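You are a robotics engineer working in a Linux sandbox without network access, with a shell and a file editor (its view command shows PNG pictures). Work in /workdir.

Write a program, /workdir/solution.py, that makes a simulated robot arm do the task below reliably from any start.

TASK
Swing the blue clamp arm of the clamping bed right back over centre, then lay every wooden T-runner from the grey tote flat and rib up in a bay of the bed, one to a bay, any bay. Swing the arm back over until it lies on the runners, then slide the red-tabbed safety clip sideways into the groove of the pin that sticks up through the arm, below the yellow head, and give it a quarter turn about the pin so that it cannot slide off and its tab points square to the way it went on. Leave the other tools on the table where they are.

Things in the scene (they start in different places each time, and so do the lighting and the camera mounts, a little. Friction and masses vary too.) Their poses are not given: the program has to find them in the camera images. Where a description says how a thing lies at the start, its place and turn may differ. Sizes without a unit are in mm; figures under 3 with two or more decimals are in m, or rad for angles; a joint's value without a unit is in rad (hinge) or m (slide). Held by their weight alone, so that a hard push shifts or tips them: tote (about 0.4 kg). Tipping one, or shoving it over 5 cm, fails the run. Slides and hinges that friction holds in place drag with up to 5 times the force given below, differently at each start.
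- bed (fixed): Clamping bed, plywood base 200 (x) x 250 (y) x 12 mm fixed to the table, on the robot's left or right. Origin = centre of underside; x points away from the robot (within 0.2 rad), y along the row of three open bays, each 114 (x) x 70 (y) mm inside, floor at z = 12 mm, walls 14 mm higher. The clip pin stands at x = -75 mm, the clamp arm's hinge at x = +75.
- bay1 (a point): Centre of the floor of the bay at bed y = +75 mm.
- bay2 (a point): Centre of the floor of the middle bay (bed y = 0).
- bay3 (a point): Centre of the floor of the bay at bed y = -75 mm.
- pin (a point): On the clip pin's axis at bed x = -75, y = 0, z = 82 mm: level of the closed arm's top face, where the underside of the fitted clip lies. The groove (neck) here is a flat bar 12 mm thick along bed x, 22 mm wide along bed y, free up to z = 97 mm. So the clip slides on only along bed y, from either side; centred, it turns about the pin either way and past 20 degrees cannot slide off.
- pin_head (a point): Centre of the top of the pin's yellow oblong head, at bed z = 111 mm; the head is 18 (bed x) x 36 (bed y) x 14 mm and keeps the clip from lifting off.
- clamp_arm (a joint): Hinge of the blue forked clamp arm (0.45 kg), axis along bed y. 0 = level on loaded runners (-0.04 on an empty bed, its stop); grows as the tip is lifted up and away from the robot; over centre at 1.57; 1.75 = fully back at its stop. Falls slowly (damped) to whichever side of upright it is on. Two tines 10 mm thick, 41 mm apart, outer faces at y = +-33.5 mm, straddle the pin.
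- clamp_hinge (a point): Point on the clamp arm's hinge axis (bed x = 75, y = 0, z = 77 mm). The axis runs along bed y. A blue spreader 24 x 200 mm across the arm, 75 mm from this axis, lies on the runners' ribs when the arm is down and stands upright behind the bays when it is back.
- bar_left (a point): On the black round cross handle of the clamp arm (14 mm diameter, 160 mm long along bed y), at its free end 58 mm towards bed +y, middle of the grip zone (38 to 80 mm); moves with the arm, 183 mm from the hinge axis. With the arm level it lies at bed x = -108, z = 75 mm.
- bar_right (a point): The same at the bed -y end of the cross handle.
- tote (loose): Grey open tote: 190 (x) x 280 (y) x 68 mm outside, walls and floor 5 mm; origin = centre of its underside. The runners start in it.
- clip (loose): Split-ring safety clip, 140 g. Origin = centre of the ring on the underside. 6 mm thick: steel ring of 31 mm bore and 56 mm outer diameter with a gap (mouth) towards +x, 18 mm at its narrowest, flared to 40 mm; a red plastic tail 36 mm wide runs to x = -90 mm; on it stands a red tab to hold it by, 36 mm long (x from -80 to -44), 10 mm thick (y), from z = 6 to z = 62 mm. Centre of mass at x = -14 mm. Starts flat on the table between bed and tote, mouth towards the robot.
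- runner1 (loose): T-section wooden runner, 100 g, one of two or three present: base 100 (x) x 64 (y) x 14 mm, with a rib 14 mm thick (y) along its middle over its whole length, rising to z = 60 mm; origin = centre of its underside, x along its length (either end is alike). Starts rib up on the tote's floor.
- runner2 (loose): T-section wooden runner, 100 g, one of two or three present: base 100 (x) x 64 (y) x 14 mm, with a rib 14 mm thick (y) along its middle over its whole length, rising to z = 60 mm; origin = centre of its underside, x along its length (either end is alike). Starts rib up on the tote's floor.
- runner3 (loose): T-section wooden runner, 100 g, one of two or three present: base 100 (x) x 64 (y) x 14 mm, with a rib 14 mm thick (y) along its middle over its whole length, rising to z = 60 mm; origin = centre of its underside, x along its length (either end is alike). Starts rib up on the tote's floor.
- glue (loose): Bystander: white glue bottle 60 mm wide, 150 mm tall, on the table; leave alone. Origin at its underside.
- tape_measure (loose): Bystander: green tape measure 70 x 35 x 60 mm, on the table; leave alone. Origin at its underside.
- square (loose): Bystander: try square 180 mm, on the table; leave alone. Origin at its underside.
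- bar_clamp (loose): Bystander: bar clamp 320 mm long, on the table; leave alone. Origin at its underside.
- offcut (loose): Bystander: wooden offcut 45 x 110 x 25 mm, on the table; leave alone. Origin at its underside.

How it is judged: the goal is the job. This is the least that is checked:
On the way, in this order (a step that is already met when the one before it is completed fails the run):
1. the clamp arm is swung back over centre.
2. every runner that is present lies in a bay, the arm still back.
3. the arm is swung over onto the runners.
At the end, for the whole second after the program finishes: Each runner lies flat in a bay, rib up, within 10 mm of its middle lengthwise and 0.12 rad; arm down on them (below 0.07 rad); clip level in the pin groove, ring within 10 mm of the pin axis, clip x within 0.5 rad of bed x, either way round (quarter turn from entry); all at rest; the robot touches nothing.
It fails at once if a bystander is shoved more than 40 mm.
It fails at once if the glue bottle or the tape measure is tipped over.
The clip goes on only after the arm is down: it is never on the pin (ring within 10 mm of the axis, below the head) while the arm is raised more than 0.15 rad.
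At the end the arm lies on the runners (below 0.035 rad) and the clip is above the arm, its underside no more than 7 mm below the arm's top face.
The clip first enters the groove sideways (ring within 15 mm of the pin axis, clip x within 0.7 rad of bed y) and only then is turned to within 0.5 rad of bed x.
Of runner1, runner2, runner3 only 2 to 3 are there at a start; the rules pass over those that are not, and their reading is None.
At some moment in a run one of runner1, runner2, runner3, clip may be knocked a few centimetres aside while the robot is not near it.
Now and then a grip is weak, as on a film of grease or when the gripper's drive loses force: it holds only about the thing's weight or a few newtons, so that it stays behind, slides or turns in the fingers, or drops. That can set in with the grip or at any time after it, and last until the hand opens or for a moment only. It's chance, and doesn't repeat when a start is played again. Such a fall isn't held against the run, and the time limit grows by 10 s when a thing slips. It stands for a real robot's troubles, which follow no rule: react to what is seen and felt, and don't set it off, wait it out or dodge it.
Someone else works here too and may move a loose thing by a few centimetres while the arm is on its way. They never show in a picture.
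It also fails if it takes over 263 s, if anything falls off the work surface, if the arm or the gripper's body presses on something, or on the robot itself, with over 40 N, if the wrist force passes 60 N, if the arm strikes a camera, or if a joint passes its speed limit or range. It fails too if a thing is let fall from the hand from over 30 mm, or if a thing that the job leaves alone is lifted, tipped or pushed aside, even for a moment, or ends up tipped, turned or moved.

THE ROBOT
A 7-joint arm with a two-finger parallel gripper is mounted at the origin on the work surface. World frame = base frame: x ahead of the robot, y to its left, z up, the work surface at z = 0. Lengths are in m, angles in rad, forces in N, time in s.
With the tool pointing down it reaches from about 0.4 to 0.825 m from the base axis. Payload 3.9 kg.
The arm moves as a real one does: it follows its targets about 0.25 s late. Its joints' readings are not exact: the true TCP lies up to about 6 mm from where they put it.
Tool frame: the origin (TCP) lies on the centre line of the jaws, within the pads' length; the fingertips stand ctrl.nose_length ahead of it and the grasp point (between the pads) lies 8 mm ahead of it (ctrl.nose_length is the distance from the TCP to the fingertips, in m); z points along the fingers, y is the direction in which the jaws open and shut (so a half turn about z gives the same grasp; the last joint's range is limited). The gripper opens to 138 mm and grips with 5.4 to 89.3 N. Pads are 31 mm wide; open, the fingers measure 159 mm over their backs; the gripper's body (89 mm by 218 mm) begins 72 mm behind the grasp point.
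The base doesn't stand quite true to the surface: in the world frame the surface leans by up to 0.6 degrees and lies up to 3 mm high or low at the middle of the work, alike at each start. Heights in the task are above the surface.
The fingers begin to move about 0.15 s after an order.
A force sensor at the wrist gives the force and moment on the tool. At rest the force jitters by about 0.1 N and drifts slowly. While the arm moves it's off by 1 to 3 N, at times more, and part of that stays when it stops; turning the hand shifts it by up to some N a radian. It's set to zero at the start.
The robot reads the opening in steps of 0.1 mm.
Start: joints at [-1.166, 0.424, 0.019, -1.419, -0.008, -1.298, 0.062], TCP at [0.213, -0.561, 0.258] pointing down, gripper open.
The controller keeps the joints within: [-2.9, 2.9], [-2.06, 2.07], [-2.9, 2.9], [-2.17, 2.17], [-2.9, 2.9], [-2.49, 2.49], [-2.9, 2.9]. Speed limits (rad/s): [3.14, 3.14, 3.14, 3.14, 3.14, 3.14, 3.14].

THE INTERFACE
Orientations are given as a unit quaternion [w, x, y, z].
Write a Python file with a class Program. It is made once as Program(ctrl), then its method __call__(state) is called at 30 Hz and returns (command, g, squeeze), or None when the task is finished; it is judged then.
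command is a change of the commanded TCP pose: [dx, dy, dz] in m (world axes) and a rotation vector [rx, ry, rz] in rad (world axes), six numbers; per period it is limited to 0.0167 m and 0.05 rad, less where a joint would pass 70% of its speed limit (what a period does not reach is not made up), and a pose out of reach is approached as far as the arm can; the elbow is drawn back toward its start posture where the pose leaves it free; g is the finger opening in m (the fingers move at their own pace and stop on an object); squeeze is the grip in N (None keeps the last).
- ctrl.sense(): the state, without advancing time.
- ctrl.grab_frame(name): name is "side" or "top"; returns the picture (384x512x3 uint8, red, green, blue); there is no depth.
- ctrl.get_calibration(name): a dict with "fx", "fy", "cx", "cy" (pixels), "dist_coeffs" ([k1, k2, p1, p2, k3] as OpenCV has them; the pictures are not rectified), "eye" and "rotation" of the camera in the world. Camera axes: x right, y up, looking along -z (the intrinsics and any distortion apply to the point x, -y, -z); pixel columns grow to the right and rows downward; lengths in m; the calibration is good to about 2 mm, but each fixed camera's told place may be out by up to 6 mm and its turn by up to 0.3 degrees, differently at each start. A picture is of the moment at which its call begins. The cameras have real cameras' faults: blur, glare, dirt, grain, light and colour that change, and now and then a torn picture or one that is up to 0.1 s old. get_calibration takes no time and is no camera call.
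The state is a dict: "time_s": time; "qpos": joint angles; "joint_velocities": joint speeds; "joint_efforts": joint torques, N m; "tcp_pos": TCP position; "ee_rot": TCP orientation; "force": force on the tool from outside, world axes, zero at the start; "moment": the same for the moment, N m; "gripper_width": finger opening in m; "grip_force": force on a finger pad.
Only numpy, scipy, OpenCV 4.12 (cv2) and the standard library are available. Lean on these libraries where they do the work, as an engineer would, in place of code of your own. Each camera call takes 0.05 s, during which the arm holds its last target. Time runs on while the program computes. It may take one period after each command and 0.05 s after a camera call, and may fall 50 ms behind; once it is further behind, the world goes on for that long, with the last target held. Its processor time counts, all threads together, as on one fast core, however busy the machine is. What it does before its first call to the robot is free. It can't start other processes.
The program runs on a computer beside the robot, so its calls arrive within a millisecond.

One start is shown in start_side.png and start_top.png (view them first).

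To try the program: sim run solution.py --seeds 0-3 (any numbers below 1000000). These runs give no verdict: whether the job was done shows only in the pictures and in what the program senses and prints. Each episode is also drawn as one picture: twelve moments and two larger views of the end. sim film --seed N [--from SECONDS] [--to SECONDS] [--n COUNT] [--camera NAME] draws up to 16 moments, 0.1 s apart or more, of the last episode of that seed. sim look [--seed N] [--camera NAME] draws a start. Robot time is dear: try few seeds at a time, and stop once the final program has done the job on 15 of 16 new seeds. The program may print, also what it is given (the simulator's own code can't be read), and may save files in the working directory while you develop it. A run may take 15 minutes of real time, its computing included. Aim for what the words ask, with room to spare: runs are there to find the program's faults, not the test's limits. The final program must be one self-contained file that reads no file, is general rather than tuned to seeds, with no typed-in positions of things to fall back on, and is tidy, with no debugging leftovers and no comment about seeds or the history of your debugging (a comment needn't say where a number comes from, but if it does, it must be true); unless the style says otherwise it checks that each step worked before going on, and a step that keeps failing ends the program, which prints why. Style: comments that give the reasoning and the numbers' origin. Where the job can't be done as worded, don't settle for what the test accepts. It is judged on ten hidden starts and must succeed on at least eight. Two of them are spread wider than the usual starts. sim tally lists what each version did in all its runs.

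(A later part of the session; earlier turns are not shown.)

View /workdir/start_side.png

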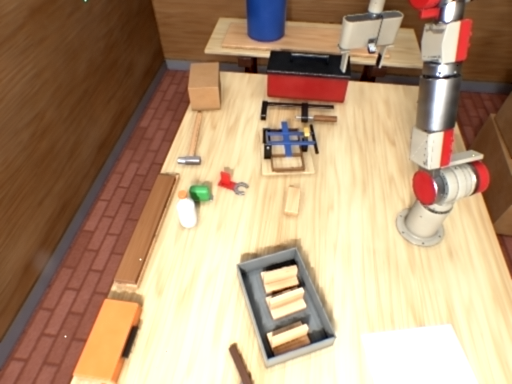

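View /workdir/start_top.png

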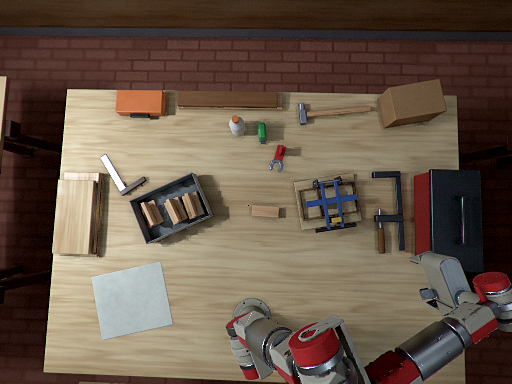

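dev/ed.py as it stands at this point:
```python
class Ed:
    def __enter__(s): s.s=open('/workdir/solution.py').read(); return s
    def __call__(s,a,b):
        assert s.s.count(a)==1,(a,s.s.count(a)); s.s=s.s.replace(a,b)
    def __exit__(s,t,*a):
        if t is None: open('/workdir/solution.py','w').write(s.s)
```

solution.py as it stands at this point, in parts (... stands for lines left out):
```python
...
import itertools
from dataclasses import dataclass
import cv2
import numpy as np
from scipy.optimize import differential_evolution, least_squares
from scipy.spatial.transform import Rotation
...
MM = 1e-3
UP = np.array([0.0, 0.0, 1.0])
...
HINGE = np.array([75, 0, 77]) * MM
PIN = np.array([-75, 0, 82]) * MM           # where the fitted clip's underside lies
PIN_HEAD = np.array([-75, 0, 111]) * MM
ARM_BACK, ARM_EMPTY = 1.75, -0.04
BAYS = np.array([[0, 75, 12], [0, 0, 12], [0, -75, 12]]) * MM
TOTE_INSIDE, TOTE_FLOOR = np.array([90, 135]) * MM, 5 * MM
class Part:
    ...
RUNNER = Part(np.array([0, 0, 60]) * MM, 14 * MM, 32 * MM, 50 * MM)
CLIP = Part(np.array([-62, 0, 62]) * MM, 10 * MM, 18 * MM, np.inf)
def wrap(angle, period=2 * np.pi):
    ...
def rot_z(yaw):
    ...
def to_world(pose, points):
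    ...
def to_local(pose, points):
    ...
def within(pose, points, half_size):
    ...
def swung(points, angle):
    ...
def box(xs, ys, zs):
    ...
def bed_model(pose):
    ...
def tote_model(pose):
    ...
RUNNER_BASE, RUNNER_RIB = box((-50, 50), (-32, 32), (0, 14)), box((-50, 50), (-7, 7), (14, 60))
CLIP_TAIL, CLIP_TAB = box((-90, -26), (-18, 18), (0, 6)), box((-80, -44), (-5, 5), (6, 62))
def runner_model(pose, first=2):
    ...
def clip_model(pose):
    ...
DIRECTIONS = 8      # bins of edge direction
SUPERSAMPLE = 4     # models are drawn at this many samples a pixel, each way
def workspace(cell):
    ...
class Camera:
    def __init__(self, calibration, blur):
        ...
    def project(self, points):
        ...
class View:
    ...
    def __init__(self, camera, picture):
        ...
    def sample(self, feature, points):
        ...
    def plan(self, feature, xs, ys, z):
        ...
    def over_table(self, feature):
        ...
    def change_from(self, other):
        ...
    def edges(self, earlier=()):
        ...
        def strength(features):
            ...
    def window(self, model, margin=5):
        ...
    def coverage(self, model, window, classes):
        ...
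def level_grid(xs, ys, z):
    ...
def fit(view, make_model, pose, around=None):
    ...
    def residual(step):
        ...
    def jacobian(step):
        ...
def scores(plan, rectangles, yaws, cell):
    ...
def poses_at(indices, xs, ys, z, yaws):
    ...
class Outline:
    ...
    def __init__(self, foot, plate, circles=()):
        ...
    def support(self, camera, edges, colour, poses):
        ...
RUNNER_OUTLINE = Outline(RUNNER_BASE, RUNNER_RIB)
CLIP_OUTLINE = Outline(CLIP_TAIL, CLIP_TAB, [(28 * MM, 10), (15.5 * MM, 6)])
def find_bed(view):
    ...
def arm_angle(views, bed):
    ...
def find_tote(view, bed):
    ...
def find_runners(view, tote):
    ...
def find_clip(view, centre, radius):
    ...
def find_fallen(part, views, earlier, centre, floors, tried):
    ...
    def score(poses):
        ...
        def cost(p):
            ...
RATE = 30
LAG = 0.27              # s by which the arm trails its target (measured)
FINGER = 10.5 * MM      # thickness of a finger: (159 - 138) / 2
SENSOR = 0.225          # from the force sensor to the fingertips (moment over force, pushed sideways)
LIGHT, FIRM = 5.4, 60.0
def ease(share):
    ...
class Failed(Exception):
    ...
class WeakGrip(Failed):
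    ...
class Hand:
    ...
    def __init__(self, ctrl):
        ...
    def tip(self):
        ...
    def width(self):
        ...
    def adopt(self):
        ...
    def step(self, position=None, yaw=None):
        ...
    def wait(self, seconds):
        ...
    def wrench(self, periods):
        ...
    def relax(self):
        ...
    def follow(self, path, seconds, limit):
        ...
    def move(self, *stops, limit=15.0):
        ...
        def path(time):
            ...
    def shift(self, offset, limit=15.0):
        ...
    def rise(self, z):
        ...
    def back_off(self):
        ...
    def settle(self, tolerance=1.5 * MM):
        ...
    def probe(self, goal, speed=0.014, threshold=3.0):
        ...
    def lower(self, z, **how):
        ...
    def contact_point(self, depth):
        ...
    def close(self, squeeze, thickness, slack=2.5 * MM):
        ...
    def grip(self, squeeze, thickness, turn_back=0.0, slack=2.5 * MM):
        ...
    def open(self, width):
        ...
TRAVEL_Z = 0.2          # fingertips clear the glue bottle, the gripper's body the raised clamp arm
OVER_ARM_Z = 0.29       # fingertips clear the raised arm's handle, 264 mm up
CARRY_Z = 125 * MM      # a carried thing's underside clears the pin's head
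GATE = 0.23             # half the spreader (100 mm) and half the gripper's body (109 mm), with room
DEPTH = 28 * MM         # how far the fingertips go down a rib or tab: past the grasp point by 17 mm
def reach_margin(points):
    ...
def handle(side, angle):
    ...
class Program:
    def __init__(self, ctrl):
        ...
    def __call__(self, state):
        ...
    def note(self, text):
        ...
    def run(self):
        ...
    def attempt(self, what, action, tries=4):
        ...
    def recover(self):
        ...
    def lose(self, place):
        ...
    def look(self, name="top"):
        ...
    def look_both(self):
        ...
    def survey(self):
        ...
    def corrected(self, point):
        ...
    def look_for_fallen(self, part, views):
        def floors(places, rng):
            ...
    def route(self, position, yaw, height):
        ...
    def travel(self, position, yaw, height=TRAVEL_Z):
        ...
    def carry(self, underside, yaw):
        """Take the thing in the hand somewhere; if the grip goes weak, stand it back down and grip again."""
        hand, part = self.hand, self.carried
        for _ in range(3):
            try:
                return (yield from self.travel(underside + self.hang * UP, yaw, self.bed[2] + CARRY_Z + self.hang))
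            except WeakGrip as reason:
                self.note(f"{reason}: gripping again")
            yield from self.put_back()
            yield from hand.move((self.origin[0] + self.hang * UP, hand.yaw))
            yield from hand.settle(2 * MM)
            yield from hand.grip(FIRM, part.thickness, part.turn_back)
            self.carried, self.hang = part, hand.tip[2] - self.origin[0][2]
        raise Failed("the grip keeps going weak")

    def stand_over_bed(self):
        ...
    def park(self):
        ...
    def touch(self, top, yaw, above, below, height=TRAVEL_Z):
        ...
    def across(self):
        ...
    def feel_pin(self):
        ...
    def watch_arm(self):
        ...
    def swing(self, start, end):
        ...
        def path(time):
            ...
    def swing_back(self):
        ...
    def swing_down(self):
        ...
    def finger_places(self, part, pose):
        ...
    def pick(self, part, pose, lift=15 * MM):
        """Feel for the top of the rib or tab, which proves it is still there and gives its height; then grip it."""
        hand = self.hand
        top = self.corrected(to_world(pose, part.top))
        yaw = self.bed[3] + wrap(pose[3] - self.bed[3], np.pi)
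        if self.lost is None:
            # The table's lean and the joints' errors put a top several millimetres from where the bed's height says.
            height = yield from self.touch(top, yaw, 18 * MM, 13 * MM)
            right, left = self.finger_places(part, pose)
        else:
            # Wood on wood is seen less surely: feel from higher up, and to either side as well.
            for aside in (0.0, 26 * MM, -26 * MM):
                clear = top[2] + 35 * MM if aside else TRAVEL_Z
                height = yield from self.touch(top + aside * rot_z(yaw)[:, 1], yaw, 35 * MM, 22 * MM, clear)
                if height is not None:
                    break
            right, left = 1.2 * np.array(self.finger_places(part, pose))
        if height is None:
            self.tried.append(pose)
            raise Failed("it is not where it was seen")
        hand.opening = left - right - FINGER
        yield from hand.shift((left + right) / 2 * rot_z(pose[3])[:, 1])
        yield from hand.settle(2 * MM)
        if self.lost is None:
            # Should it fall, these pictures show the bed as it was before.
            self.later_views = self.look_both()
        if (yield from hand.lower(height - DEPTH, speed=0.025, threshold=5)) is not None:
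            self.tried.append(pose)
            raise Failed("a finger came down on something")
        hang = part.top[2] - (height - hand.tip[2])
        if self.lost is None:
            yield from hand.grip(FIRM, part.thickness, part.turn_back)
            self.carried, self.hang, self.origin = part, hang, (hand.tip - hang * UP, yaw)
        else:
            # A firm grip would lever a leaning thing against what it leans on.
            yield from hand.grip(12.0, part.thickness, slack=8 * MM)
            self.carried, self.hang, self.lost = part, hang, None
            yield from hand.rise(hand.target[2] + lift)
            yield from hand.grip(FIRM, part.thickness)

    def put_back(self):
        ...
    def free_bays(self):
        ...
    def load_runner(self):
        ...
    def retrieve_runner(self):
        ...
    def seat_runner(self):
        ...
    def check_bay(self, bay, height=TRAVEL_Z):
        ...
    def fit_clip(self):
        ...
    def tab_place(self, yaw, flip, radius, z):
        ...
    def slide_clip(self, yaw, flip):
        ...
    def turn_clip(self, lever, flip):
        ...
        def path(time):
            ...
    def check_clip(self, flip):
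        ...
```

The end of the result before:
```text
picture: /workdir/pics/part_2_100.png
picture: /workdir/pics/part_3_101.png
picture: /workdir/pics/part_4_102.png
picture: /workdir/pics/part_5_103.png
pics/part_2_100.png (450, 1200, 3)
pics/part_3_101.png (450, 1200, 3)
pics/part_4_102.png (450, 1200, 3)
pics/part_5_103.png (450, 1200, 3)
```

```bash
cd /workdir && python -c "
import cv2,numpy as np
o=[]
for f in ['part_2_100','part_3_101','part_4_102','part_5_103']:
    im=cv2.imread('pics/'+f+'.png'); a,b=[cv2.cvtColor(x,cv2.COLOR_BGR2GRAY).astype(float) for x in (im[:,:600],im[:,600:])]
    b*=np.median(a[150:300,100:450])/np.median(b[150:300,100:450])
    o.append(cv2.resize(np.dstack([a,a,b]).clip(0,255).astype(np.uint8)[110:330,90:490],None,fx=2,fy=2,interpolation=cv2.INTER_CUBIC))
cv2.imwrite('pics/a.png',np.vstack([np.hstack(o[:2]),np.hstack(o[2:])]))"
```

View /workdir/pics/a.png

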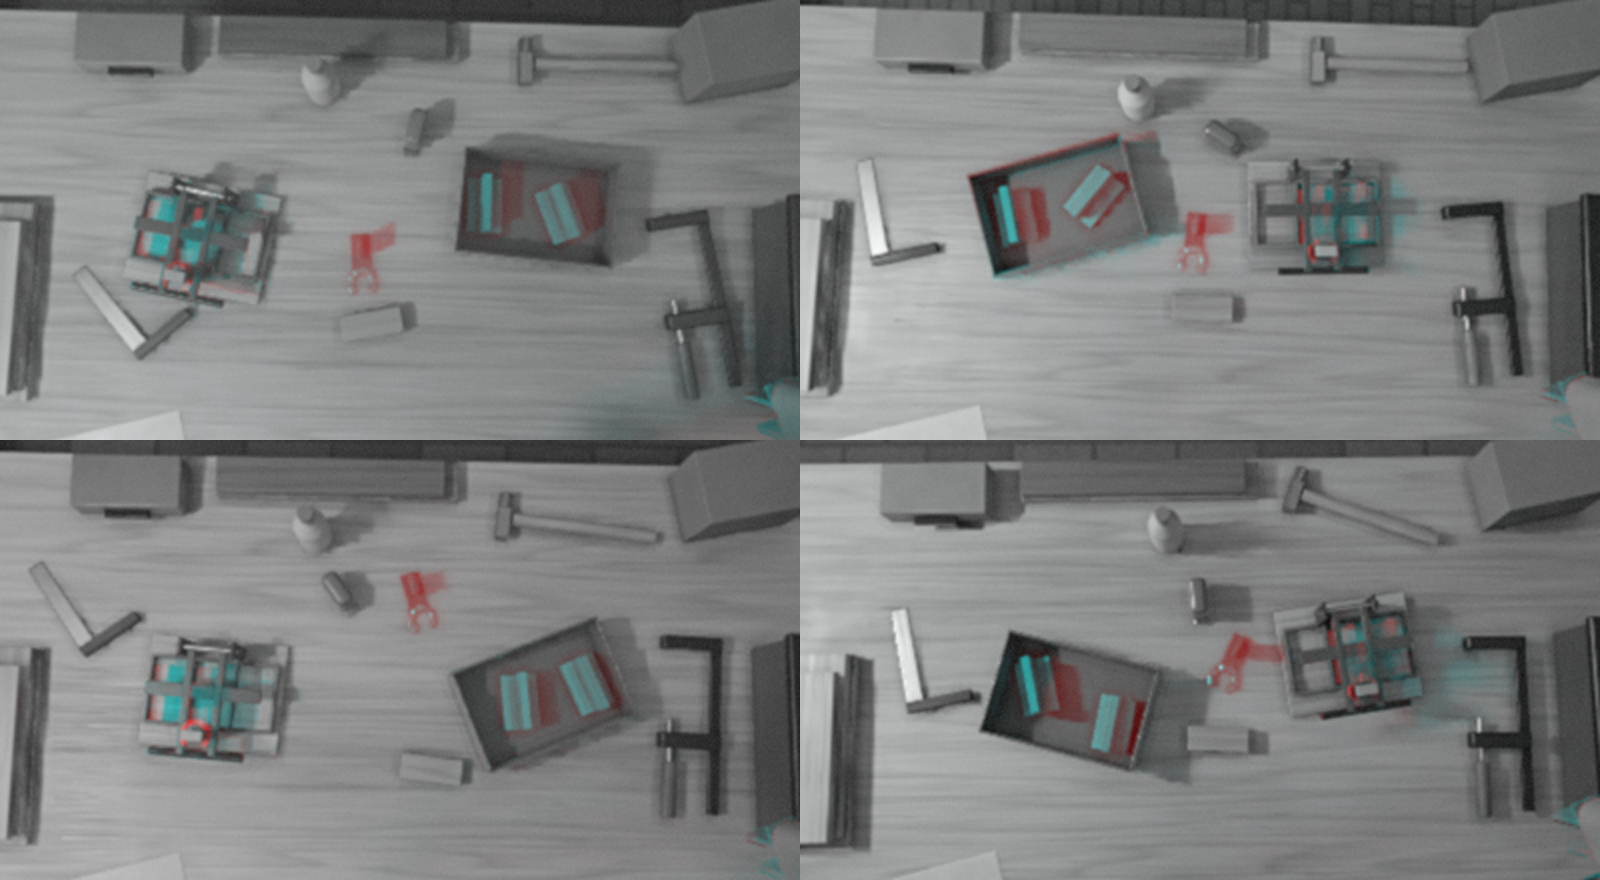

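```bash
cd /workdir && sim film --seed 101 --from 27 --to 31 --n 2 --camera top | tail -1;  sim film --seed 101 --from 31 --to 100 --n 2 --camera top | tail -1; python -c "
import cv2,numpy as np,glob,os
o=[]
for f in sorted(glob.glob('pics/part*'),key=os.path.getmtime)[-2:]:
    im=cv2.imread(f); a,b=[cv2.cvtColor(x,cv2.COLOR_BGR2GRAY).astype(float) for x in (im[:,:600],im[:,600:])]
    o.append(cv2.resize(np.dstack([a,a,b]).clip(0,255).astype(np.uint8)[140:280,140:320],None,fx=4,fy=4,interpolation=cv2.INTER_CUBIC))
cv2.imwrite('pics/a.png',np.hstack(o))"
```

View /workdir/pics/a.png

```text
picture: /workdir/pics/part_6_101.png
picture: /workdir/pics/part_7_101.png
```

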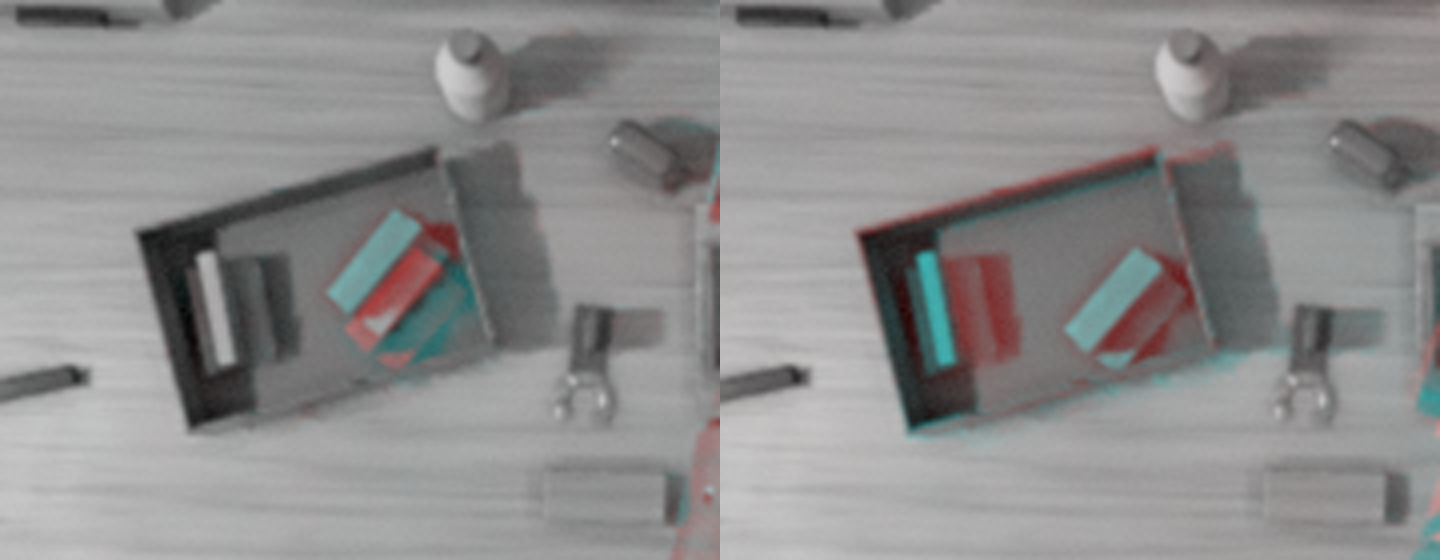

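```bash
cd /workdir && sim film --seed 101 --from 37 --to 46 --n 16 --camera side | tail -1; python -c "
import cv2,numpy as np,glob,os
f=sorted(glob.glob('pics/part*'),key=os.path.getmtime)[-1]; im=cv2.imread(f); print(im.shape)
h,w=im.shape[0]//4,im.shape[1]//4
T=[im[i*h:(i+1)*h,j*w:(j+1)*w] for i in range(4) for j in range(4)]
g=[cv2.cvtColor(t,cv2.COLOR_BGR2GRAY).astype(np.float32)[int(h*.78):int(h*.92),int(w*.38):int(w*.58)] for t in T]
for k,x in enumerate(g):
    M=np.eye(2,3,dtype=np.float32); cv2.findTransformECC(g[0],x,M,cv2.MOTION_TRANSLATION,(3,100,1e-6),None,1); print(round(37+k*.6,1),M[:,2].round(2))
cv2.imwrite('pics/a.png',np.vstack([np.hstack([cv2.resize(t[int(h*.5):int(h*.92),int(w*.32):int(w*.64)],None,fx=3,fy=3,interpolation=cv2.INTER_CUBIC) for t in T[i*4:i*4+4]]) for i in range(4)]))"
```

View /workdir/pics/a.png

```text
picture: /workdir/pics/part_8_101.png
(900, 1200, 3)
37.0 [ 0. -0.]
37.6 [-0.02 -0.04]
38.2 [-0.02 -0.05]
38.8 [-0.02 -0.05]
39.4 [-0.03 -0.05]
40.0 [-0.02 -0.05]
40.6 [-0.02 -0.04]
41.2 [-0.02 -0.04]
41.8 [-0.01 -0.05]
42.4 [-0.02 -0.04]
43.0 [-0.02 -0.04]
43.6 [-0.02 -0.05]
44.2 [ 0.49 -0.14]
44.8 [ 0.48 -0.14]
45.4 [ 0.54 -0.09]
46.0 [ 0.52 -0.15]
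```

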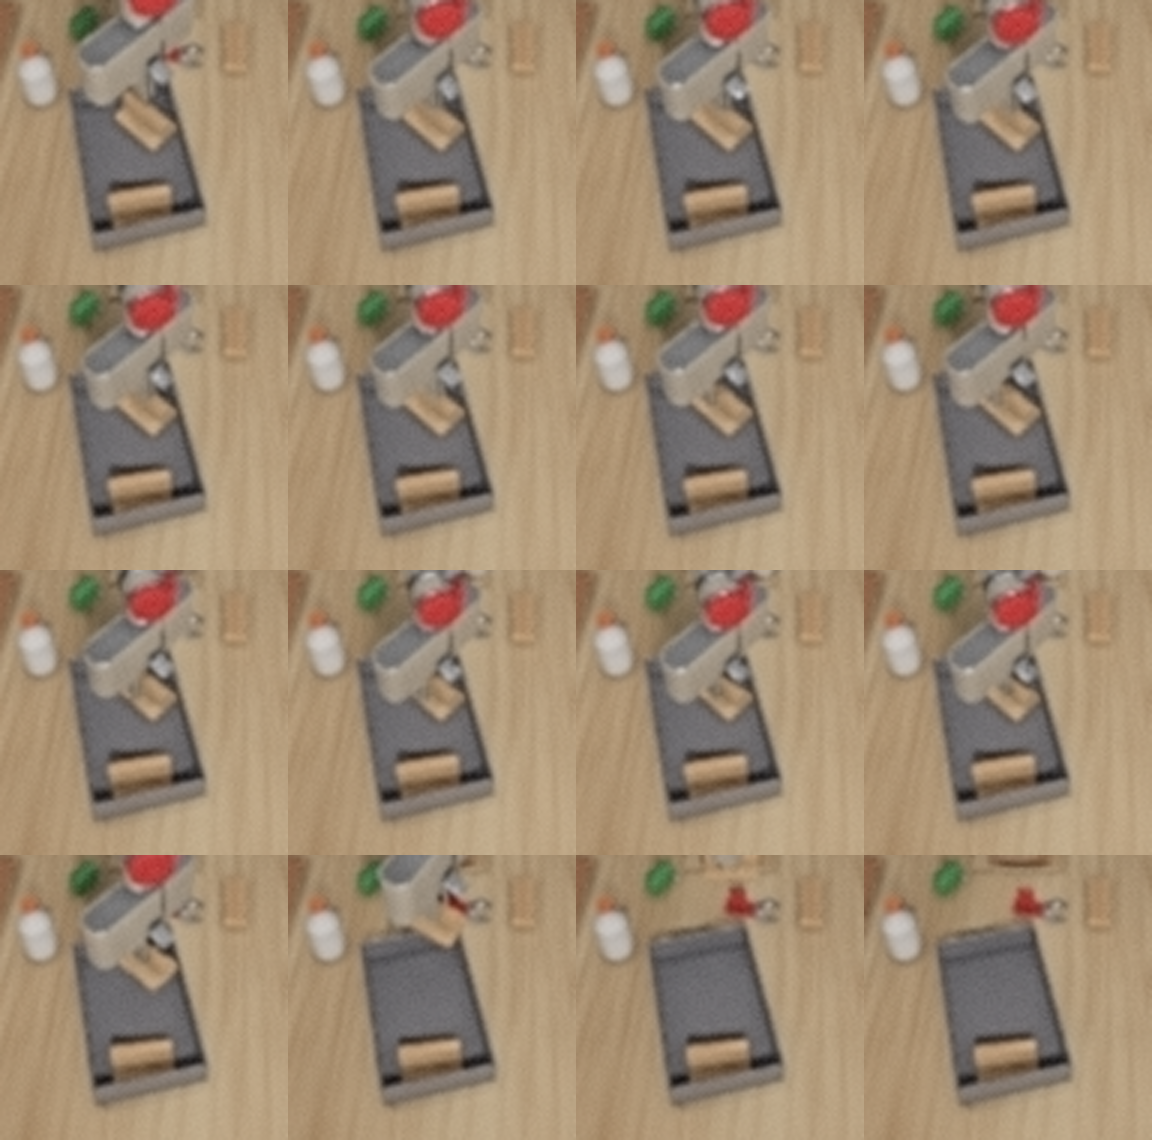

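```bash
cd /workdir && python - <<'E'
import pickle,glob,os,numpy as np
for f in sorted(glob.glob('data/r_*.pkl'),key=os.path.getmtime)[-8:]:
    d=pickle.load(open(f,'rb')); L=d['L']
    t=np.array([l[0]['time_s'] for l in L]); p=np.array([l[0]['tcp_pos'] for l in L]); tg=np.array([l[1] for l in L]); F=np.array([l[0]['force'] for l in L]); w=np.array([l[0]['gripper_width'] for l in L])
    nose=np.median((p-tg)[:,2])
    i=0
    while i<len(t)-40:
        if abs(w[i]-.014)<.002 and tg[i,2]<.05 and tg[i+1,2]>tg[i,2]+1e-5 and tg[i+20,2]>.08 and np.linalg.norm(tg[i,:2]-d['tote'][:2])<.2:
            r=p[i,:2]/np.linalg.norm(p[i,:2]); n=np.array([-r[1],r[0]])
            s=''
            for dz in (.01,.02,.04,.06,.07,.085):
                k=i+np.argmax(p[i:i+90,2]-p[i,2]>dz); e=(p[k,:2]-p[i,:2])*1e3; s+=' | %4.1f %4.1f'%(e@r,e@n)
            print(f[7:],round(t[i],1),'r',np.linalg.norm(p[i,:2]).round(2),'off',((tg[i,:2]-p[i,:2])*1e3).round(1),s); i+=90
        i+=1
E
```

```text
39694_5052.pkl 44.7 r 0.64 off [-0.2 -0. ]  | -8.5 -0.5 | -5.3 -0.5 | -1.2 -0.3 | -2.1 -0.3 | -2.1 -0.4 | -1.7 -0.4
39694_5052.pkl 78.7 r 0.68 off [0. 0.]  | -8.1 -0.3 | -3.8 -0.3 | -0.2 -0.4 | -1.2 -1.1 | -1.3 -1.4 | -1.0 -2.0
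41564_3769.pkl 46.8 r 0.7 off [0.2 0. ]  | -3.8 -0.4 | -1.8 -0.4 |  1.4 -0.9 |  1.7 -1.2 |  1.6 -1.4 |  0.0  0.0
41564_3769.pkl 54.1 r 0.7 off [ 0.2 -0. ]  | -7.6 -0.7 | -5.1 -0.9 | -0.5 -0.9 | -0.9 -1.6 | -0.6 -1.5 | -0.5 -1.4
41564_3769.pkl 107.4 r 0.69 off [1.1 0.3]  | -5.7 -0.5 | -2.3 -0.7 |  1.9 -0.8 |  1.3 -1.4 |  1.5 -1.7 |  1.6 -2.4
41564_3769.pkl 135.5 r 0.63 off [ 0.  -0.2]  | -8.8 -0.6 | -4.1 -0.4 | -1.3 -0.4 | -1.6 -0.5 | -1.3 -0.7 | -1.2 -1.0
41784_1513.pkl 45.6 r 0.64 off [-0.3 -0. ]  | -8.4 -0.5 | -4.5 -0.4 | -0.6 -0.1 | -1.3 -0.1 | -1.0 -0.1 | -0.8 -0.1
41784_1513.pkl 159.2 r 0.69 off [-0.3 -0. ]  | -6.7 -0.5 | -4.2 -0.4 | -0.2 -0.1 | -0.6 -0.1 | -0.5 -0.0 | -0.2  0.1
41784_1513.pkl 209.8 r 0.69 off [-0.  -0.2]  | -6.5 -0.5 | -4.0 -0.4 |  0.2 -0.1 | -0.4 -0.1 | -0.3 -0.0 |  0.1  0.1
43061_4540.pkl 44.4 r 0.63 off [-0.2  1.2]  | -5.5 -0.3 | -2.0 -0.3 |  1.4 -0.2 |  0.8 -0.5 |  1.1 -0.5 |  1.2 -0.8
43061_4540.pkl 67.5 r 0.55 off [-0.2  1.2]  | -4.8 -0.4 | -1.4 -0.2 |  0.7  0.3 |  0.6  0.4 |  0.9  0.6 |  0.9  0.7
43061_4540.pkl 96.4 r 0.51 off [-1.7  2.3]  | -4.2  1.8 | -3.3  2.3 | -2.2  4.0 | -2.0  4.2 | -2.2  4.5 | -2.1  4.9
43061_4540.pkl 118.1 r 0.52 off [-6.1  9.2]  | -10.1  7.5 | -5.3 10.2 | -4.0 12.8 | -3.5 12.5 | -3.4 12.7 | -3.5 12.8
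43061_4540.pkl 169.3 r 0.52 off [-6.7  9.6]  | -10.3  8.4 | -5.8 11.4 | -4.4 13.1 | -3.9 13.0 | -3.7 13.1 | -3.8 13.3
43061_4540.pkl 219.3 r 0.51 off [-7.1 11.3]  | -9.5 11.9 | -4.9 15.1 | -3.7 13.3 | -3.1 13.1 | -2.9 13.2 | -3.0 13.7
39678_4834.pkl 45.1 r 0.44 off [-0.5 -0.3]  | -7.3  0.9 | -4.2  1.1 | -2.5  1.7 | -2.5  2.0 | -2.3  1.9 | -2.0  2.0
39678_4834.pkl 74.9 r 0.53 off [-0.5 -0.1]  | -8.4  0.2 | -4.7  0.5 | -2.2  0.5 | -2.7  0.9 | -2.3  0.8 | -2.1  0.8
40699_1431.pkl 45.2 r 0.65 off [-0.6  1.2]  | -6.7 -0.6 | -2.7 -0.5 |  0.8 -0.6 |  0.2 -0.9 |  0.5 -1.2 |  0.5 -1.9
40699_1431.pkl 93.5 r 0.61 off [-0.8  1.5]  | -6.3 -0.3 | -2.6 -0.1 |  0.5  0.1 | -0.1  0.0 |  0.2 -0.0 |  0.3 -0.0
39754_2863.pkl 45.4 r 0.54 off [-0.2 -0.2]  | -7.7 -0.8 | -5.0 -0.6 | -1.6 -0.6 | -2.3 -0.7 | -2.3 -0.7 | -2.0 -0.9
39754_2863.pkl 75.4 r 0.58 off [-0.3  0.1]  | -8.2 -0.6 | -5.3 -0.5 | -1.7 -0.6 | -2.5 -0.4 | -2.4 -0.3 | -2.0 -0.3
39754_2863.pkl 104.6 r 0.54 off [ 1.  -0.6]  | -0.6  0.2 |  0.2  0.3 |  0.9  0.4 |  1.3  0.4 |  1.4  0.3 |  1.5  0.2
39452_3841.pkl 45.4 r 0.53 off [-0.4 -0.3]  | -8.1 -0.5 | -5.5 -0.4 | -2.1 -0.3 | -2.4 -0.4 | -2.1 -0.5 | -1.9 -0.6
39452_3841.pkl 85.5 r 0.66 off [-0.4 -0.1]  | -1.7  0.1 | -1.6  0.1 | -0.7  0.1 | -0.4  0.1 | -0.2  0.2 | -0.1  0.2
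39452_3841.pkl 112.2 r 0.59 off [-0.3 -0.2]  | -8.2 -0.4 | -4.6 -0.3 | -1.3 -0.4 | -2.2 -0.3 | -2.2 -0.1 | -1.8 -0.1
```

```bash
cd /workdir && python - <<'E'
import pickle,glob,os,numpy as np
np.set_printoptions(linewidth=200,suppress=True,precision=1)
def show(tag,t0,t1,step):
    L=pickle.load(open(f'data/r_{tag}.pkl','rb'))['L']
    t=np.array([l[0]['time_s'] for l in L]); p=np.array([l[0]['tcp_pos'] for l in L]); tg=np.array([l[1] for l in L]); q=np.array([l[0]['qpos'] for l in L])
    nose=np.median((p-tg)[:,2]); p[:,2]-=nose
    I=np.where((t>t0)&(t<t1))[0][::step]; r=np.r_[tg[I[0],:2]/np.linalg.norm(tg[I[0],:2]),0]
    print(tag)
    for i in I: print('%.2f tz %.1f z %.1f  tr %.1f r %.1f w %.1f'%(t[i],tg[i,2]*1e3,p[i,2]*1e3,(tg[i]-tg[I[0]])@r*1e3,(p[i]-tg[I[0]])@r*1e3,L[i][0]['gripper_width']*1e3),L[i][0]['force'],(q[i]-q[I[0]])[[1,3,5]]*1e3)
show('39754_2863',39,46.3,4)
show('39754_2863',102.2,105.5,4)
E
```

```text
39754_2863
39.02 tz 82.4 z 81.2  tr 0.0 r 0.2 w 0.5 [0.2 0.2 0. ] [0. 0. 0.]
39.16 tz 81.9 z 80.2  tr 0.0 r -0.0 w 0.5 [-0.   0.2 -0.1] [ 0.  -1.7  1. ]
39.29 tz 80.0 z 79.4  tr 0.0 r -0.2 w 0.5 [0.1 0.1 0.2] [ 0.  -3.2  2. ]
39.42 tz 78.2 z 78.3  tr 0.0 r -0.3 w 0.5 [0.2 0.3 0.1] [ 0.  -5.3  4.5]
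39.56 tz 76.3 z 77.2  tr 0.0 r -0.2 w 0.5 [0.2 0.4 0.1] [ 0.  -7.9  8.3]
39.69 tz 74.4 z 76.0  tr 0.0 r -0.1 w 0.5 [-0.1 -0.2  0.1] [  0.  -10.6  12.5]
39.83 tz 72.6 z 74.8  tr 0.0 r 0.0 w 0.5 [-0.2  0.1 -0. ] [  0.  -13.3  16.9]
39.96 tz 70.7 z 73.7  tr 0.0 r 0.2 w 0.5 [-0.1  0.2  0.6] [  0.  -16.   21.3]
40.09 tz 68.8 z 72.5  tr 0.0 r 0.4 w 0.5 [0.  0.1 0.3] [  0.  -18.6  25.8]
40.23 tz 67.0 z 71.5  tr 0.0 r 0.6 w 0.5 [ 0.4 -0.   0.5] [  0.  -21.1  30.2]
40.36 tz 65.1 z 70.0  tr 0.0 r 0.8 w 0.5 [ 1.  -0.   0.5] [  1.  -23.5  34.8]
40.49 tz 63.2 z 67.1  tr 0.0 r 0.5 w 0.5 [ 0.5  0.2 -0.4] [  4.4 -26.1  39.1]
40.62 tz 61.4 z 64.5  tr 0.0 r 0.3 w 0.5 [ 0.4 -0.1 -0.2] [  7.4 -28.5  43.5]
40.76 tz 59.5 z 62.3  tr 0.0 r 0.2 w 0.5 [0.3 0.1 0.3] [  9.9 -30.9  47.9]
40.89 tz 57.6 z 60.2  tr 0.0 r 0.1 w 0.5 [-0.1  0.2  0.1] [ 12.  -33.1  52.2]
41.02 tz 59.8 z 58.6  tr 0.0 r 0.2 w 0.5 [-0.6  0.9  4.2] [ 13.8 -34.9  55.6]
41.16 tz 59.8 z 58.5  tr 0.0 r 0.2 w 0.5 [-1.6  1.9 11.1] [ 13.5 -35.3  55.8]
41.29 tz 63.7 z 58.4  tr 0.0 r 0.2 w 0.5 [-2.5  2.7 13.4] [ 13.3 -35.3  55.2]
41.42 tz 69.7 z 58.4  tr 0.0 r 0.2 w 0.5 [-1.9  2.4 13.7] [ 13.2 -35.   54.1]
41.56 tz 69.7 z 58.6  tr 0.0 r 0.2 w 0.5 [0.3 0.3 0.3] [ 12.1 -36.   54.6]
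41.69 tz 69.7 z 61.2  tr 0.0 r -2.3 w 0.5 [-0.9  0.  -0.1] [  7.1 -36.   44.1]
41.83 tz 69.7 z 64.0  tr 0.3 r -3.0 w 0.5 [-0.4  0.8 -0.6] [  1.7 -36.   38.8]
41.96 tz 69.7 z 66.1  tr 0.3 r -2.7 w 6.3 [-0.3  0.  -0.4] [ -1.4 -34.4  34.7]
42.09 tz 69.7 z 67.5  tr 0.3 r -1.1 w 38.5 [0.4 0.2 0.1] [ -3.1 -32.2  34.7]
42.52 tz 69.7 z 68.4  tr 0.3 r 0.0 w 48.6 [ 0.2  0.3 -0. ] [ -4.7 -31.3  34.7]
42.66 tz 68.0 z 68.4  tr 0.3 r 0.1 w 48.6 [ 0.2  0.3 -0.1] [ -4.8 -31.3  34.6]
42.79 tz 64.7 z 68.4  tr 0.3 r 0.2 w 48.6 [0.2 0.3 0.2] [ -4.8 -31.4  34.9]
42.92 tz 61.4 z 68.3  tr 0.3 r 1.7 w 48.6 [-0.   0.9 -0.5] [ -4.8 -31.4  39.1]
43.06 tz 58.0 z 68.2  tr 0.3 r 4.1 w 48.6 [-0.1  0.1 -0. ] [ -4.7 -31.3  45.9]
43.19 tz 54.7 z 64.6  tr 0.3 r 4.8 w 48.6 [ 0.4 -0.   0.2] [  0.2 -34.2  55.5]
43.33 tz 51.4 z 59.1  tr 0.3 r 1.9 w 48.6 [0.2 0.7 0.2] [  6.7 -40.2  60. ]
43.46 tz 48.0 z 54.5  tr 0.3 r 1.2 w 48.6 [ 0.4 -0.1  0.3] [ 12.6 -44.6  68.4]
43.59 tz 44.7 z 50.6  tr 0.3 r 0.7 w 48.6 [ 0.5 -0.4  0.1] [ 17.7 -48.3  76.1]
43.73 tz 41.4 z 47.0  tr 0.3 r 0.6 w 48.6 [0.  0.5 0. ] [ 22.4 -51.5  83.7]
43.86 tz 38.0 z 43.6  tr 0.3 r 0.5 w 48.6 [-0.  -0.8 -0.4] [ 26.9 -54.6  91.2]
43.99 tz 34.7 z 40.2  tr 0.3 r 0.5 w 48.6 [0.1 0.2 0.9] [ 31.4 -57.4  98.6]
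44.12 tz 31.8 z 36.9  tr 0.3 r 0.4 w 48.6 [-0.1  0.6  0.3] [ 36.  -60.2 105.9]
44.26 tz 31.8 z 33.6  tr 0.3 r 0.4 w 48.6 [-0.  -0.  -0.5] [ 40.5 -62.8 113. ]
44.39 tz 31.8 z 31.7  tr 0.3 r 0.4 w 48.6 [0.1 0.5 0.2] [ 43.1 -64.4 117.2]
44.52 tz 31.8 z 31.0  tr 0.3 r 0.4 w 48.6 [ 0.2  0.1 -0.1] [ 43.9 -65.2 118.9]
44.66 tz 31.8 z 30.8  tr 0.3 r 0.4 w 46.1 [0.3 0.3 0. ] [ 44.1 -65.5 119.6]
44.79 tz 31.8 z 30.7  tr 0.3 r 0.4 w 36.4 [ 0.2  0.3 -0.2] [ 44.1 -65.8 119.9]
44.92 tz 31.8 z 30.6  tr 0.3 r 0.4 w 25.7 [ 0.3  0.2 -0.3] [ 44.1 -66.  120. ]
45.06 tz 31.8 z 30.4  tr 0.3 r 0.2 w 15.1 [-0.1  1.1  0.3] [ 44.1 -66.2 119.8]
45.19 tz 31.8 z 30.5  tr 0.3 r 0.3 w 13.8 [-0.2  1.   1.7] [ 43.9 -66.2 119.7]
45.33 tz 31.8 z 30.5  tr 0.3 r 0.4 w 13.8 [-0.4  1.2  2.4] [ 43.9 -66.2 119.6]
45.46 tz 33.6 z 30.5  tr 0.3 r 0.4 w 13.8 [-0.5  1.4  2.8] [ 43.9 -66.2 119.5]
45.59 tz 46.9 z 30.5  tr 0.3 r 0.4 w 13.8 [-0.6  1.5  3.2] [ 43.8 -66.2 119.4]
45.73 tz 70.6 z 31.3  tr 0.3 r 0.0 w 13.8 [ 1.6 -0.9 -4. ] [ 42.2 -66.6 117.9]
45.86 tz 99.5 z 44.0  tr 0.3 r -7.3 w 13.8 [-1.6  1.  -4.1] [ 21.6 -61.3  73.8]
45.99 tz 127.3 z 67.8  tr 0.3 r -1.5 w 13.8 [ 1.5 -0.8 -2.2] [-10.1 -39.   35. ]
46.12 tz 148.0 z 94.0  tr 0.2 r -1.9 w 13.8 [-0.   0.4 -0.2] [-43.7 -13.7 -25.6]
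46.26 tz 156.9 z 119.2  tr -2.8 r -1.6 w 13.8 [-1.5  0.2  0.4] [-73.8  13.1 -81.5]
39754_2863
102.21 tz 31.5 z 29.8  tr 0.0 r 0.3 w 13.9 [0.4 0.7 1.6] [0. 0. 0.]
102.34 tz 31.5 z 29.8  tr 0.0 r 0.3 w 13.9 [0.2 0.8 1.9] [-0.  -0.  -0.1]
102.47 tz 31.5 z 29.7  tr 0.0 r 0.3 w 13.9 [0.1 1.  2.1] [-0.  -0.  -0.2]
102.61 tz 31.5 z 29.6  tr 0.0 r 0.3 w 13.9 [0.7 0.5 2.7] [-0.1 -0.5  0.4]
102.74 tz 31.5 z 29.5  tr 0.1 r 0.2 w 13.9 [1.  0.4 2.5] [-0.1 -0.8  0.7]
102.88 tz 31.5 z 29.5  tr 0.3 r 0.2 w 13.9 [0.7 0.4 2.7] [-0.1 -0.8  0.7]
103.01 tz 29.0 z 29.5  tr 0.3 r 0.2 w 13.9 [0.7 0.6 2.7] [-0.1 -0.8  0.6]
103.14 tz 28.0 z 29.5  tr 0.3 r 0.2 w 13.9 [0.6 0.4 2.4] [-0.1 -0.8  0.5]
103.28 tz 28.0 z 29.3  tr 0.3 r 0.2 w 13.9 [0.1 0.3 2.7] [-0.1 -1.4  1.7]
103.41 tz 30.1 z 28.8  tr 0.3 r 0.3 w 13.9 [-0.1  1.   2.6] [ 0.1 -2.6  4. ]
103.54 tz 30.1 z 28.1  tr 0.3 r 0.4 w 13.9 [0.3 0.8 1.7] [ 1.3 -2.7  5.2]
103.67 tz 30.1 z 28.0  tr 0.3 r 0.3 w 24.9 [ 0.  -0.1 -0.6] [ 1.5 -3.   5.4]
103.81 tz 31.0 z 28.0  tr 0.3 r 0.2 w 29.6 [-0.   0.5 -0.2] [ 1.4 -2.9  4.9]
103.94 tz 31.0 z 28.0  tr 0.3 r -0.6 w 30.0 [ 0.   0.1 -0.3] [ 1.4 -2.9  2.4]
104.08 tz 31.0 z 28.0  tr 0.3 r -0.9 w 30.0 [-0.1  0.  -0.4] [ 1.4 -2.9  1.3]
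104.21 tz 31.0 z 28.0  tr 0.3 r -1.1 w 22.9 [ 0.1  0.  -0.3] [ 1.4 -2.9  0.7]
104.34 tz 31.0 z 28.1  tr 0.3 r -1.0 w 13.8 [-0.3  0.6  0.1] [ 1.3 -2.6  0.1]
104.47 tz 31.0 z 28.1  tr 0.3 r -0.9 w 13.8 [0.2 0.  1.8] [ 1.3 -2.6  0.9]
104.61 tz 31.0 z 28.1  tr 0.3 r -0.9 w 13.8 [0.4 0.4 1.4] [ 1.3 -2.7  0.8]
104.74 tz 34.9 z 28.1  tr 0.3 r -0.9 w 13.8 [ 0.2 -0.1  1.6] [ 1.3 -2.6  0.6]
104.88 tz 51.4 z 28.7  tr 0.3 r -1.4 w 13.8 [ 0.4 -0.  -1.7] [-0.2 -3.1 -1.2]
105.01 tz 77.1 z 36.5  tr 0.3 r -2.1 w 13.8 [ 1.1  0.2 -2.7] [-11.6   2.5 -20.2]
105.14 tz 106.4 z 53.9  tr 0.3 r -0.4 w 13.8 [ 0.   0.6 -2.2] [-35.7  17.4 -55.6]
105.28 tz 132.8 z 77.7  tr 0.3 r 0.2 w 13.8 [ 0.3  0.6 -2.1] [ -67.8   38.9 -108. ]
105.41 tz 150.4 z 104.3  tr -0.2 r 0.5 w 13.8 [-1.2  0.6 -0.5] [-101.2   65.5 -166.7]
```

```bash
cd /workdir && python - <<'E'
import pickle,glob,os,numpy as np
np.set_printoptions(linewidth=200,suppress=True,precision=1)
def show(tag,t0,t1,step):
    L=pickle.load(open(f'data/r_{tag}.pkl','rb'))['L']
    t=np.array([l[0]['time_s'] for l in L]); p=np.array([l[0]['tcp_pos'] for l in L]); tg=np.array([l[1] for l in L]); q=np.array([l[0]['qpos'] for l in L])
    nose=np.median((p-tg)[:,2]); p[:,2]-=nose
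    I=np.where((t>t0)&(t<t1))[0][::step]; r=np.r_[tg[I[0],:2]/np.linalg.norm(tg[I[0],:2]),0]
    print(tag)
    for i in I: print('%.2f tz %.1f z %.1f  tr %.1f r %.1f w %.1f'%(t[i],tg[i,2]*1e3,p[i,2]*1e3,(tg[i]-tg[I[0]])@r*1e3,(p[i]-tg[I[0]])@r*1e3,L[i][0]['gripper_width']*1e3),L[i][0]['force'],(q[i]-q[I[0]])[[1,3,5]]*1e3)
show('41564_3769',52.4,54.9,4)
show('39452_3841',83.9,86.3,4)
E
```

```text
41564_3769
52.41 tz 34.7 z 39.1  tr 0.0 r 1.1 w 13.9 [0.6 1.3 1. ] [0. 0. 0.]
52.54 tz 34.0 z 36.5  tr 0.0 r 0.6 w 13.9 [0.6 0.4 1. ] [ 2.6 -2.4  3.8]
52.67 tz 34.0 z 34.1  tr 0.0 r 0.3 w 13.9 [0.2 1.5 0.7] [ 5.1 -3.9  6.6]
52.81 tz 35.5 z 33.9  tr 0.3 r 0.3 w 14.0 [0.5 1.4 4. ] [ 5.5 -3.7  6.6]
52.94 tz 35.5 z 33.9  tr 0.3 r 0.3 w 14.0 [0.4 1.4 4.9] [ 5.7 -3.5  6.5]
53.08 tz 35.5 z 32.6  tr 0.3 r -0.0 w 25.0 [ 0.8  0.4 -0.6] [ 7.2 -4.4  7.8]
53.21 tz 34.0 z 32.7  tr 0.0 r 0.1 w 29.7 [ 0.6  1.2 -0.1] [ 7.1 -4.2  7.7]
53.34 tz 34.0 z 32.7  tr 0.0 r 0.1 w 30.1 [0.7 0.9 0.1] [ 7.  -4.1  7.8]
53.48 tz 34.0 z 32.8  tr 0.0 r 0.2 w 30.1 [0.3 1.  0.3] [ 7.  -4.1  7.8]
53.61 tz 34.0 z 32.7  tr 0.0 r 0.1 w 25.4 [0.5 1.  0. ] [ 7.  -4.1  7.8]
53.74 tz 34.0 z 32.4  tr 0.0 r -0.1 w 15.2 [ 0.3  0.9 -0.2] [ 7.1 -5.   8.5]
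53.88 tz 34.0 z 32.4  tr 0.0 r -0.2 w 13.8 [ 0.7  0.7 -0.1] [ 7.1 -5.2  8.7]
54.01 tz 34.0 z 32.4  tr 0.0 r -0.2 w 13.8 [0.9 0.3 0. ] [ 7.1 -5.2  8.6]
54.14 tz 35.7 z 32.4  tr 0.0 r -0.2 w 13.8 [ 0.7  0.9 -0.3] [ 7.1 -5.2  8.7]
54.27 tz 49.0 z 32.4  tr 0.0 r -0.2 w 13.8 [ 0.7  0.9 -0.2] [ 7.1 -5.2  8.7]
54.41 tz 72.4 z 32.5  tr 0.0 r -2.6 w 13.8 [1.4 0.6 0.8] [ 7.  -5.   0.8]
54.54 tz 100.5 z 42.0  tr 0.0 r -9.4 w 13.8 [-2.  -1.5 -3.8] [ -3.6   0.7 -35.1]
54.67 tz 126.8 z 69.1  tr 0.0 r -0.8 w 13.8 [ 2.5  2.5 -0.6] [-29.   26.8 -62.8]
54.81 tz 145.2 z 95.2  tr -0.6 r -1.0 w 13.8 [-0.3  2.  -2.2] [ -53.1   51.8 -112.3]
39452_3841
83.93 tz 28.2 z 29.0  tr 0.0 r -0.1 w 14.0 [ 0.6 -0.5 -0.1] [0. 0. 0.]
84.07 tz 27.4 z 29.0  tr 0.0 r -0.1 w 14.0 [ 0.7 -0.3 -0.3] [ 0.  0. -0.]
84.20 tz 27.4 z 28.9  tr 0.0 r 0.2 w 14.0 [ 0.2 -0.4 -0.1] [ 0.1 -0.1  1.2]
84.33 tz 30.4 z 28.9  tr 1.0 r 1.1 w 14.0 [ 0.  -0.1 -0.1] [ 0.  -0.1  3.7]
84.47 tz 30.4 z 28.9  tr 1.0 r 1.3 w 14.0 [ 0.4 -0.4 -0. ] [ 0.  -0.1  4.1]
84.60 tz 30.4 z 28.9  tr 1.0 r 1.0 w 27.5 [-0.1 -0.5 -0.3] [-0. -0.  3.]
84.73 tz 30.4 z 29.0  tr 0.0 r 0.3 w 29.8 [ 0.9 -0.5 -0. ] [-0.   0.   0.8]
84.87 tz 30.4 z 29.0  tr 0.0 r 0.2 w 30.1 [ 0.8 -0.4 -0. ] [-0.   0.   0.5]
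85.00 tz 30.4 z 29.0  tr 0.0 r 0.2 w 29.4 [ 0.6 -0.6 -0.2] [-0.   0.   0.4]
85.13 tz 30.4 z 29.0  tr 0.0 r 0.2 w 20.5 [ 0.5 -0.3 -0.2] [-0.   0.   0.4]
85.27 tz 30.4 z 29.2  tr 0.0 r 0.5 w 13.8 [ 0.2 -1.3 -0.3] [-0.2  0.3  1. ]
85.40 tz 30.4 z 29.1  tr 0.0 r 0.3 w 13.8 [ 0.4 -0.3  0.2] [-0.1  0.3  0.2]
85.53 tz 30.4 z 29.1  tr 0.0 r 0.3 w 13.8 [ 0.6 -0.6  0.5] [-0.1  0.4  0.2]
85.67 tz 37.3 z 29.1  tr 0.0 r 0.3 w 13.8 [ 0.5 -0.8  0.6] [-0.1  0.4  0.2]
85.80 tz 56.5 z 29.2  tr 0.0 r 0.3 w 13.8 [ 0.6 -0.7 -1.2] [ 0.   0.7 -0.4]
85.93 tz 83.7 z 36.5  tr 0.0 r -1.2 w 13.8 [-0.3 -0.4 -2.2] [ -8.2   6.6 -19.9]
86.07 tz 113.3 z 57.0  tr 0.0 r -1.0 w 13.8 [-0.1 -0.5 -3. ] [-31.3  22.8 -59. ]
86.20 tz 138.7 z 82.9  tr 0.0 r -0.2 w 13.8 [ 0.7 -1.4 -1.9] [ -58.7   45.9 -107.2]
```

```bash
cd /workdir/dev && python - <<'E'
from ed import Ed
with Ed() as rep:
    rep('''            try:
                return (yield from self.travel(underside''','''            try:
                # In a fast start upwards the shoulder sticks and the hand swings 8 mm towards the base, shoving
                # whatever stands there; started gently it swings 3 mm (both measured).
                yield from hand.back_off()
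                return (yield from self.travel(underside''')
    rep('''            self.carried, self.hang, self.lost = part, hang, None
''','''            self.carried, self.hang, self.lost = part, hang, None
            self.origin = self.origin or (hand.tip - hang * UP, yaw)
''')
E
cd .. && md5sum solution.py && sim run solution.py --seeds 104-107 2>&1 | tail -150; sim tally | tail -2
```

```text
7029091c88457cc7335d7bcc6199377a  solution.py
seed 104: ran (146.62 s, 3.51 s of it while the program computed)
  peaks (forces smoothed over 0.04 s; joint_speed as a share of its limit): {'wrist_N': 19.4, 'joint_speed': 0.46}; upsets: ['runner1 knocked at 27.2 s']
  printed:
      20.2 s  bed at [ 0.504  0.237 -0.001 -0.145], [ 5.3 -5.2 -1. ] mm from where it was seen
      31.1 s  arm back
      56.5 s  bay 1: rib +0.3 mm
      81.8 s  bay 2: rib -0.1 mm
     102.8 s  arm down, at -0.002 rad
     115.5 s  the grip went weak: gripping again
     126.3 s  clip on the tine -1.5 mm
     132.5 s  ring against the neck, 62.9 mm from the grip
     145.2 s  100% of the locked clip's tail shows red
     145.2 s  done
seed 105: ran (169.27 s, 3.48 s of it while the program computed)
  peaks (forces smoothed over 0.04 s; joint_speed as a share of its limit): {'wrist_N': 20.0, 'joint_speed': 0.47}; upsets: ['clip was moved 29 mm at 23.2 s', 'runner2 knocked at 27.3 s']
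  printed:
      19.9 s  bed at [ 0.498  0.336 -0.001  0.003], [ -9.1 -12.1  -0.5] mm from where it was seen
      30.8 s  arm back
      59.4 s  bay 1: rib +0.4 mm
      85.4 s  bay 2: rib -0.1 mm
     111.3 s  bay 3: rib -0.5 mm
     128.8 s  arm down, at -0.005 rad
     148.4 s  clip on the tine -1.6 mm
     154.8 s  ring against the neck, 63.5 mm from the grip
     167.8 s  100% of the locked clip's tail shows red
     167.8 s  done
seed 106: ran (157.96 s, 3.44 s of it while the program computed)
  peaks (forces smoothed over 0.04 s; joint_speed as a share of its limit): {'wrist_N': 19.54, 'joint_speed': 0.5}; upsets: ['runner1 knocked at 48.8 s']
  printed:
      19.1 s  bed at [ 0.497 -0.214 -0.005 -0.016], [-2.9  2.5 -4.9] mm from where it was seen
      31.1 s  arm back
      62.1 s  bay 3: rib -0.8 mm
      92.5 s  bay 2: rib -0.0 mm
     115.8 s  arm down, at -0.006 rad
     137.2 s  clip on the tine -0.9 mm
     143.2 s  ring against the neck, 67.6 mm from the grip
     156.5 s  100% of the locked clip's tail shows red
     156.5 s  done
seed 107: ran (164.27 s, 2.95 s of it while the program computed)
  peaks (forces smoothed over 0.04 s; joint_speed as a share of its limit): {'wrist_N': 18.53, 'joint_speed': 0.42}; upsets: ['runner2 knocked at 48.0 s']
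  printed:
      19.7 s  bed at [ 0.526  0.242 -0.001  0.095], [-0.2  4.1 -1.2] mm from where it was seen
      30.6 s  arm back
      55.7 s  bay 1: rib +0.5 mm
      80.5 s  bay 2: rib +0.0 mm
     105.3 s  bay 3: rib -0.5 mm
     122.8 s  arm down, at -0.002 rad
     143.4 s  clip on the tine -1.3 mm
     149.8 s  ring against the neck, 64.3 mm from the grip
     162.8 s  100% of the locked clip's tail shows red
     162.8 s  done
seed 104 drawn, picture: /workdir/pics/film_50_104.png
seed 105 drawn, picture: /workdir/pics/film_50_105.png
seed 106 drawn, picture: /workdir/pics/film_50_106.png
seed 107 drawn, picture: /workdir/pics/film_50_107.png
4 run
version 13, solution.py: 4 runs, on seeds 100-103; peak wrist force 18 N, highest fall 0 mm, largest shift of a thing to be left alone 7 mm
version 14, solution.py as it stands: 4 runs, on seeds 104-107; peak wrist force 20 N, highest fall 0 mm, largest shift of a thing to be left alone 2 mm
```

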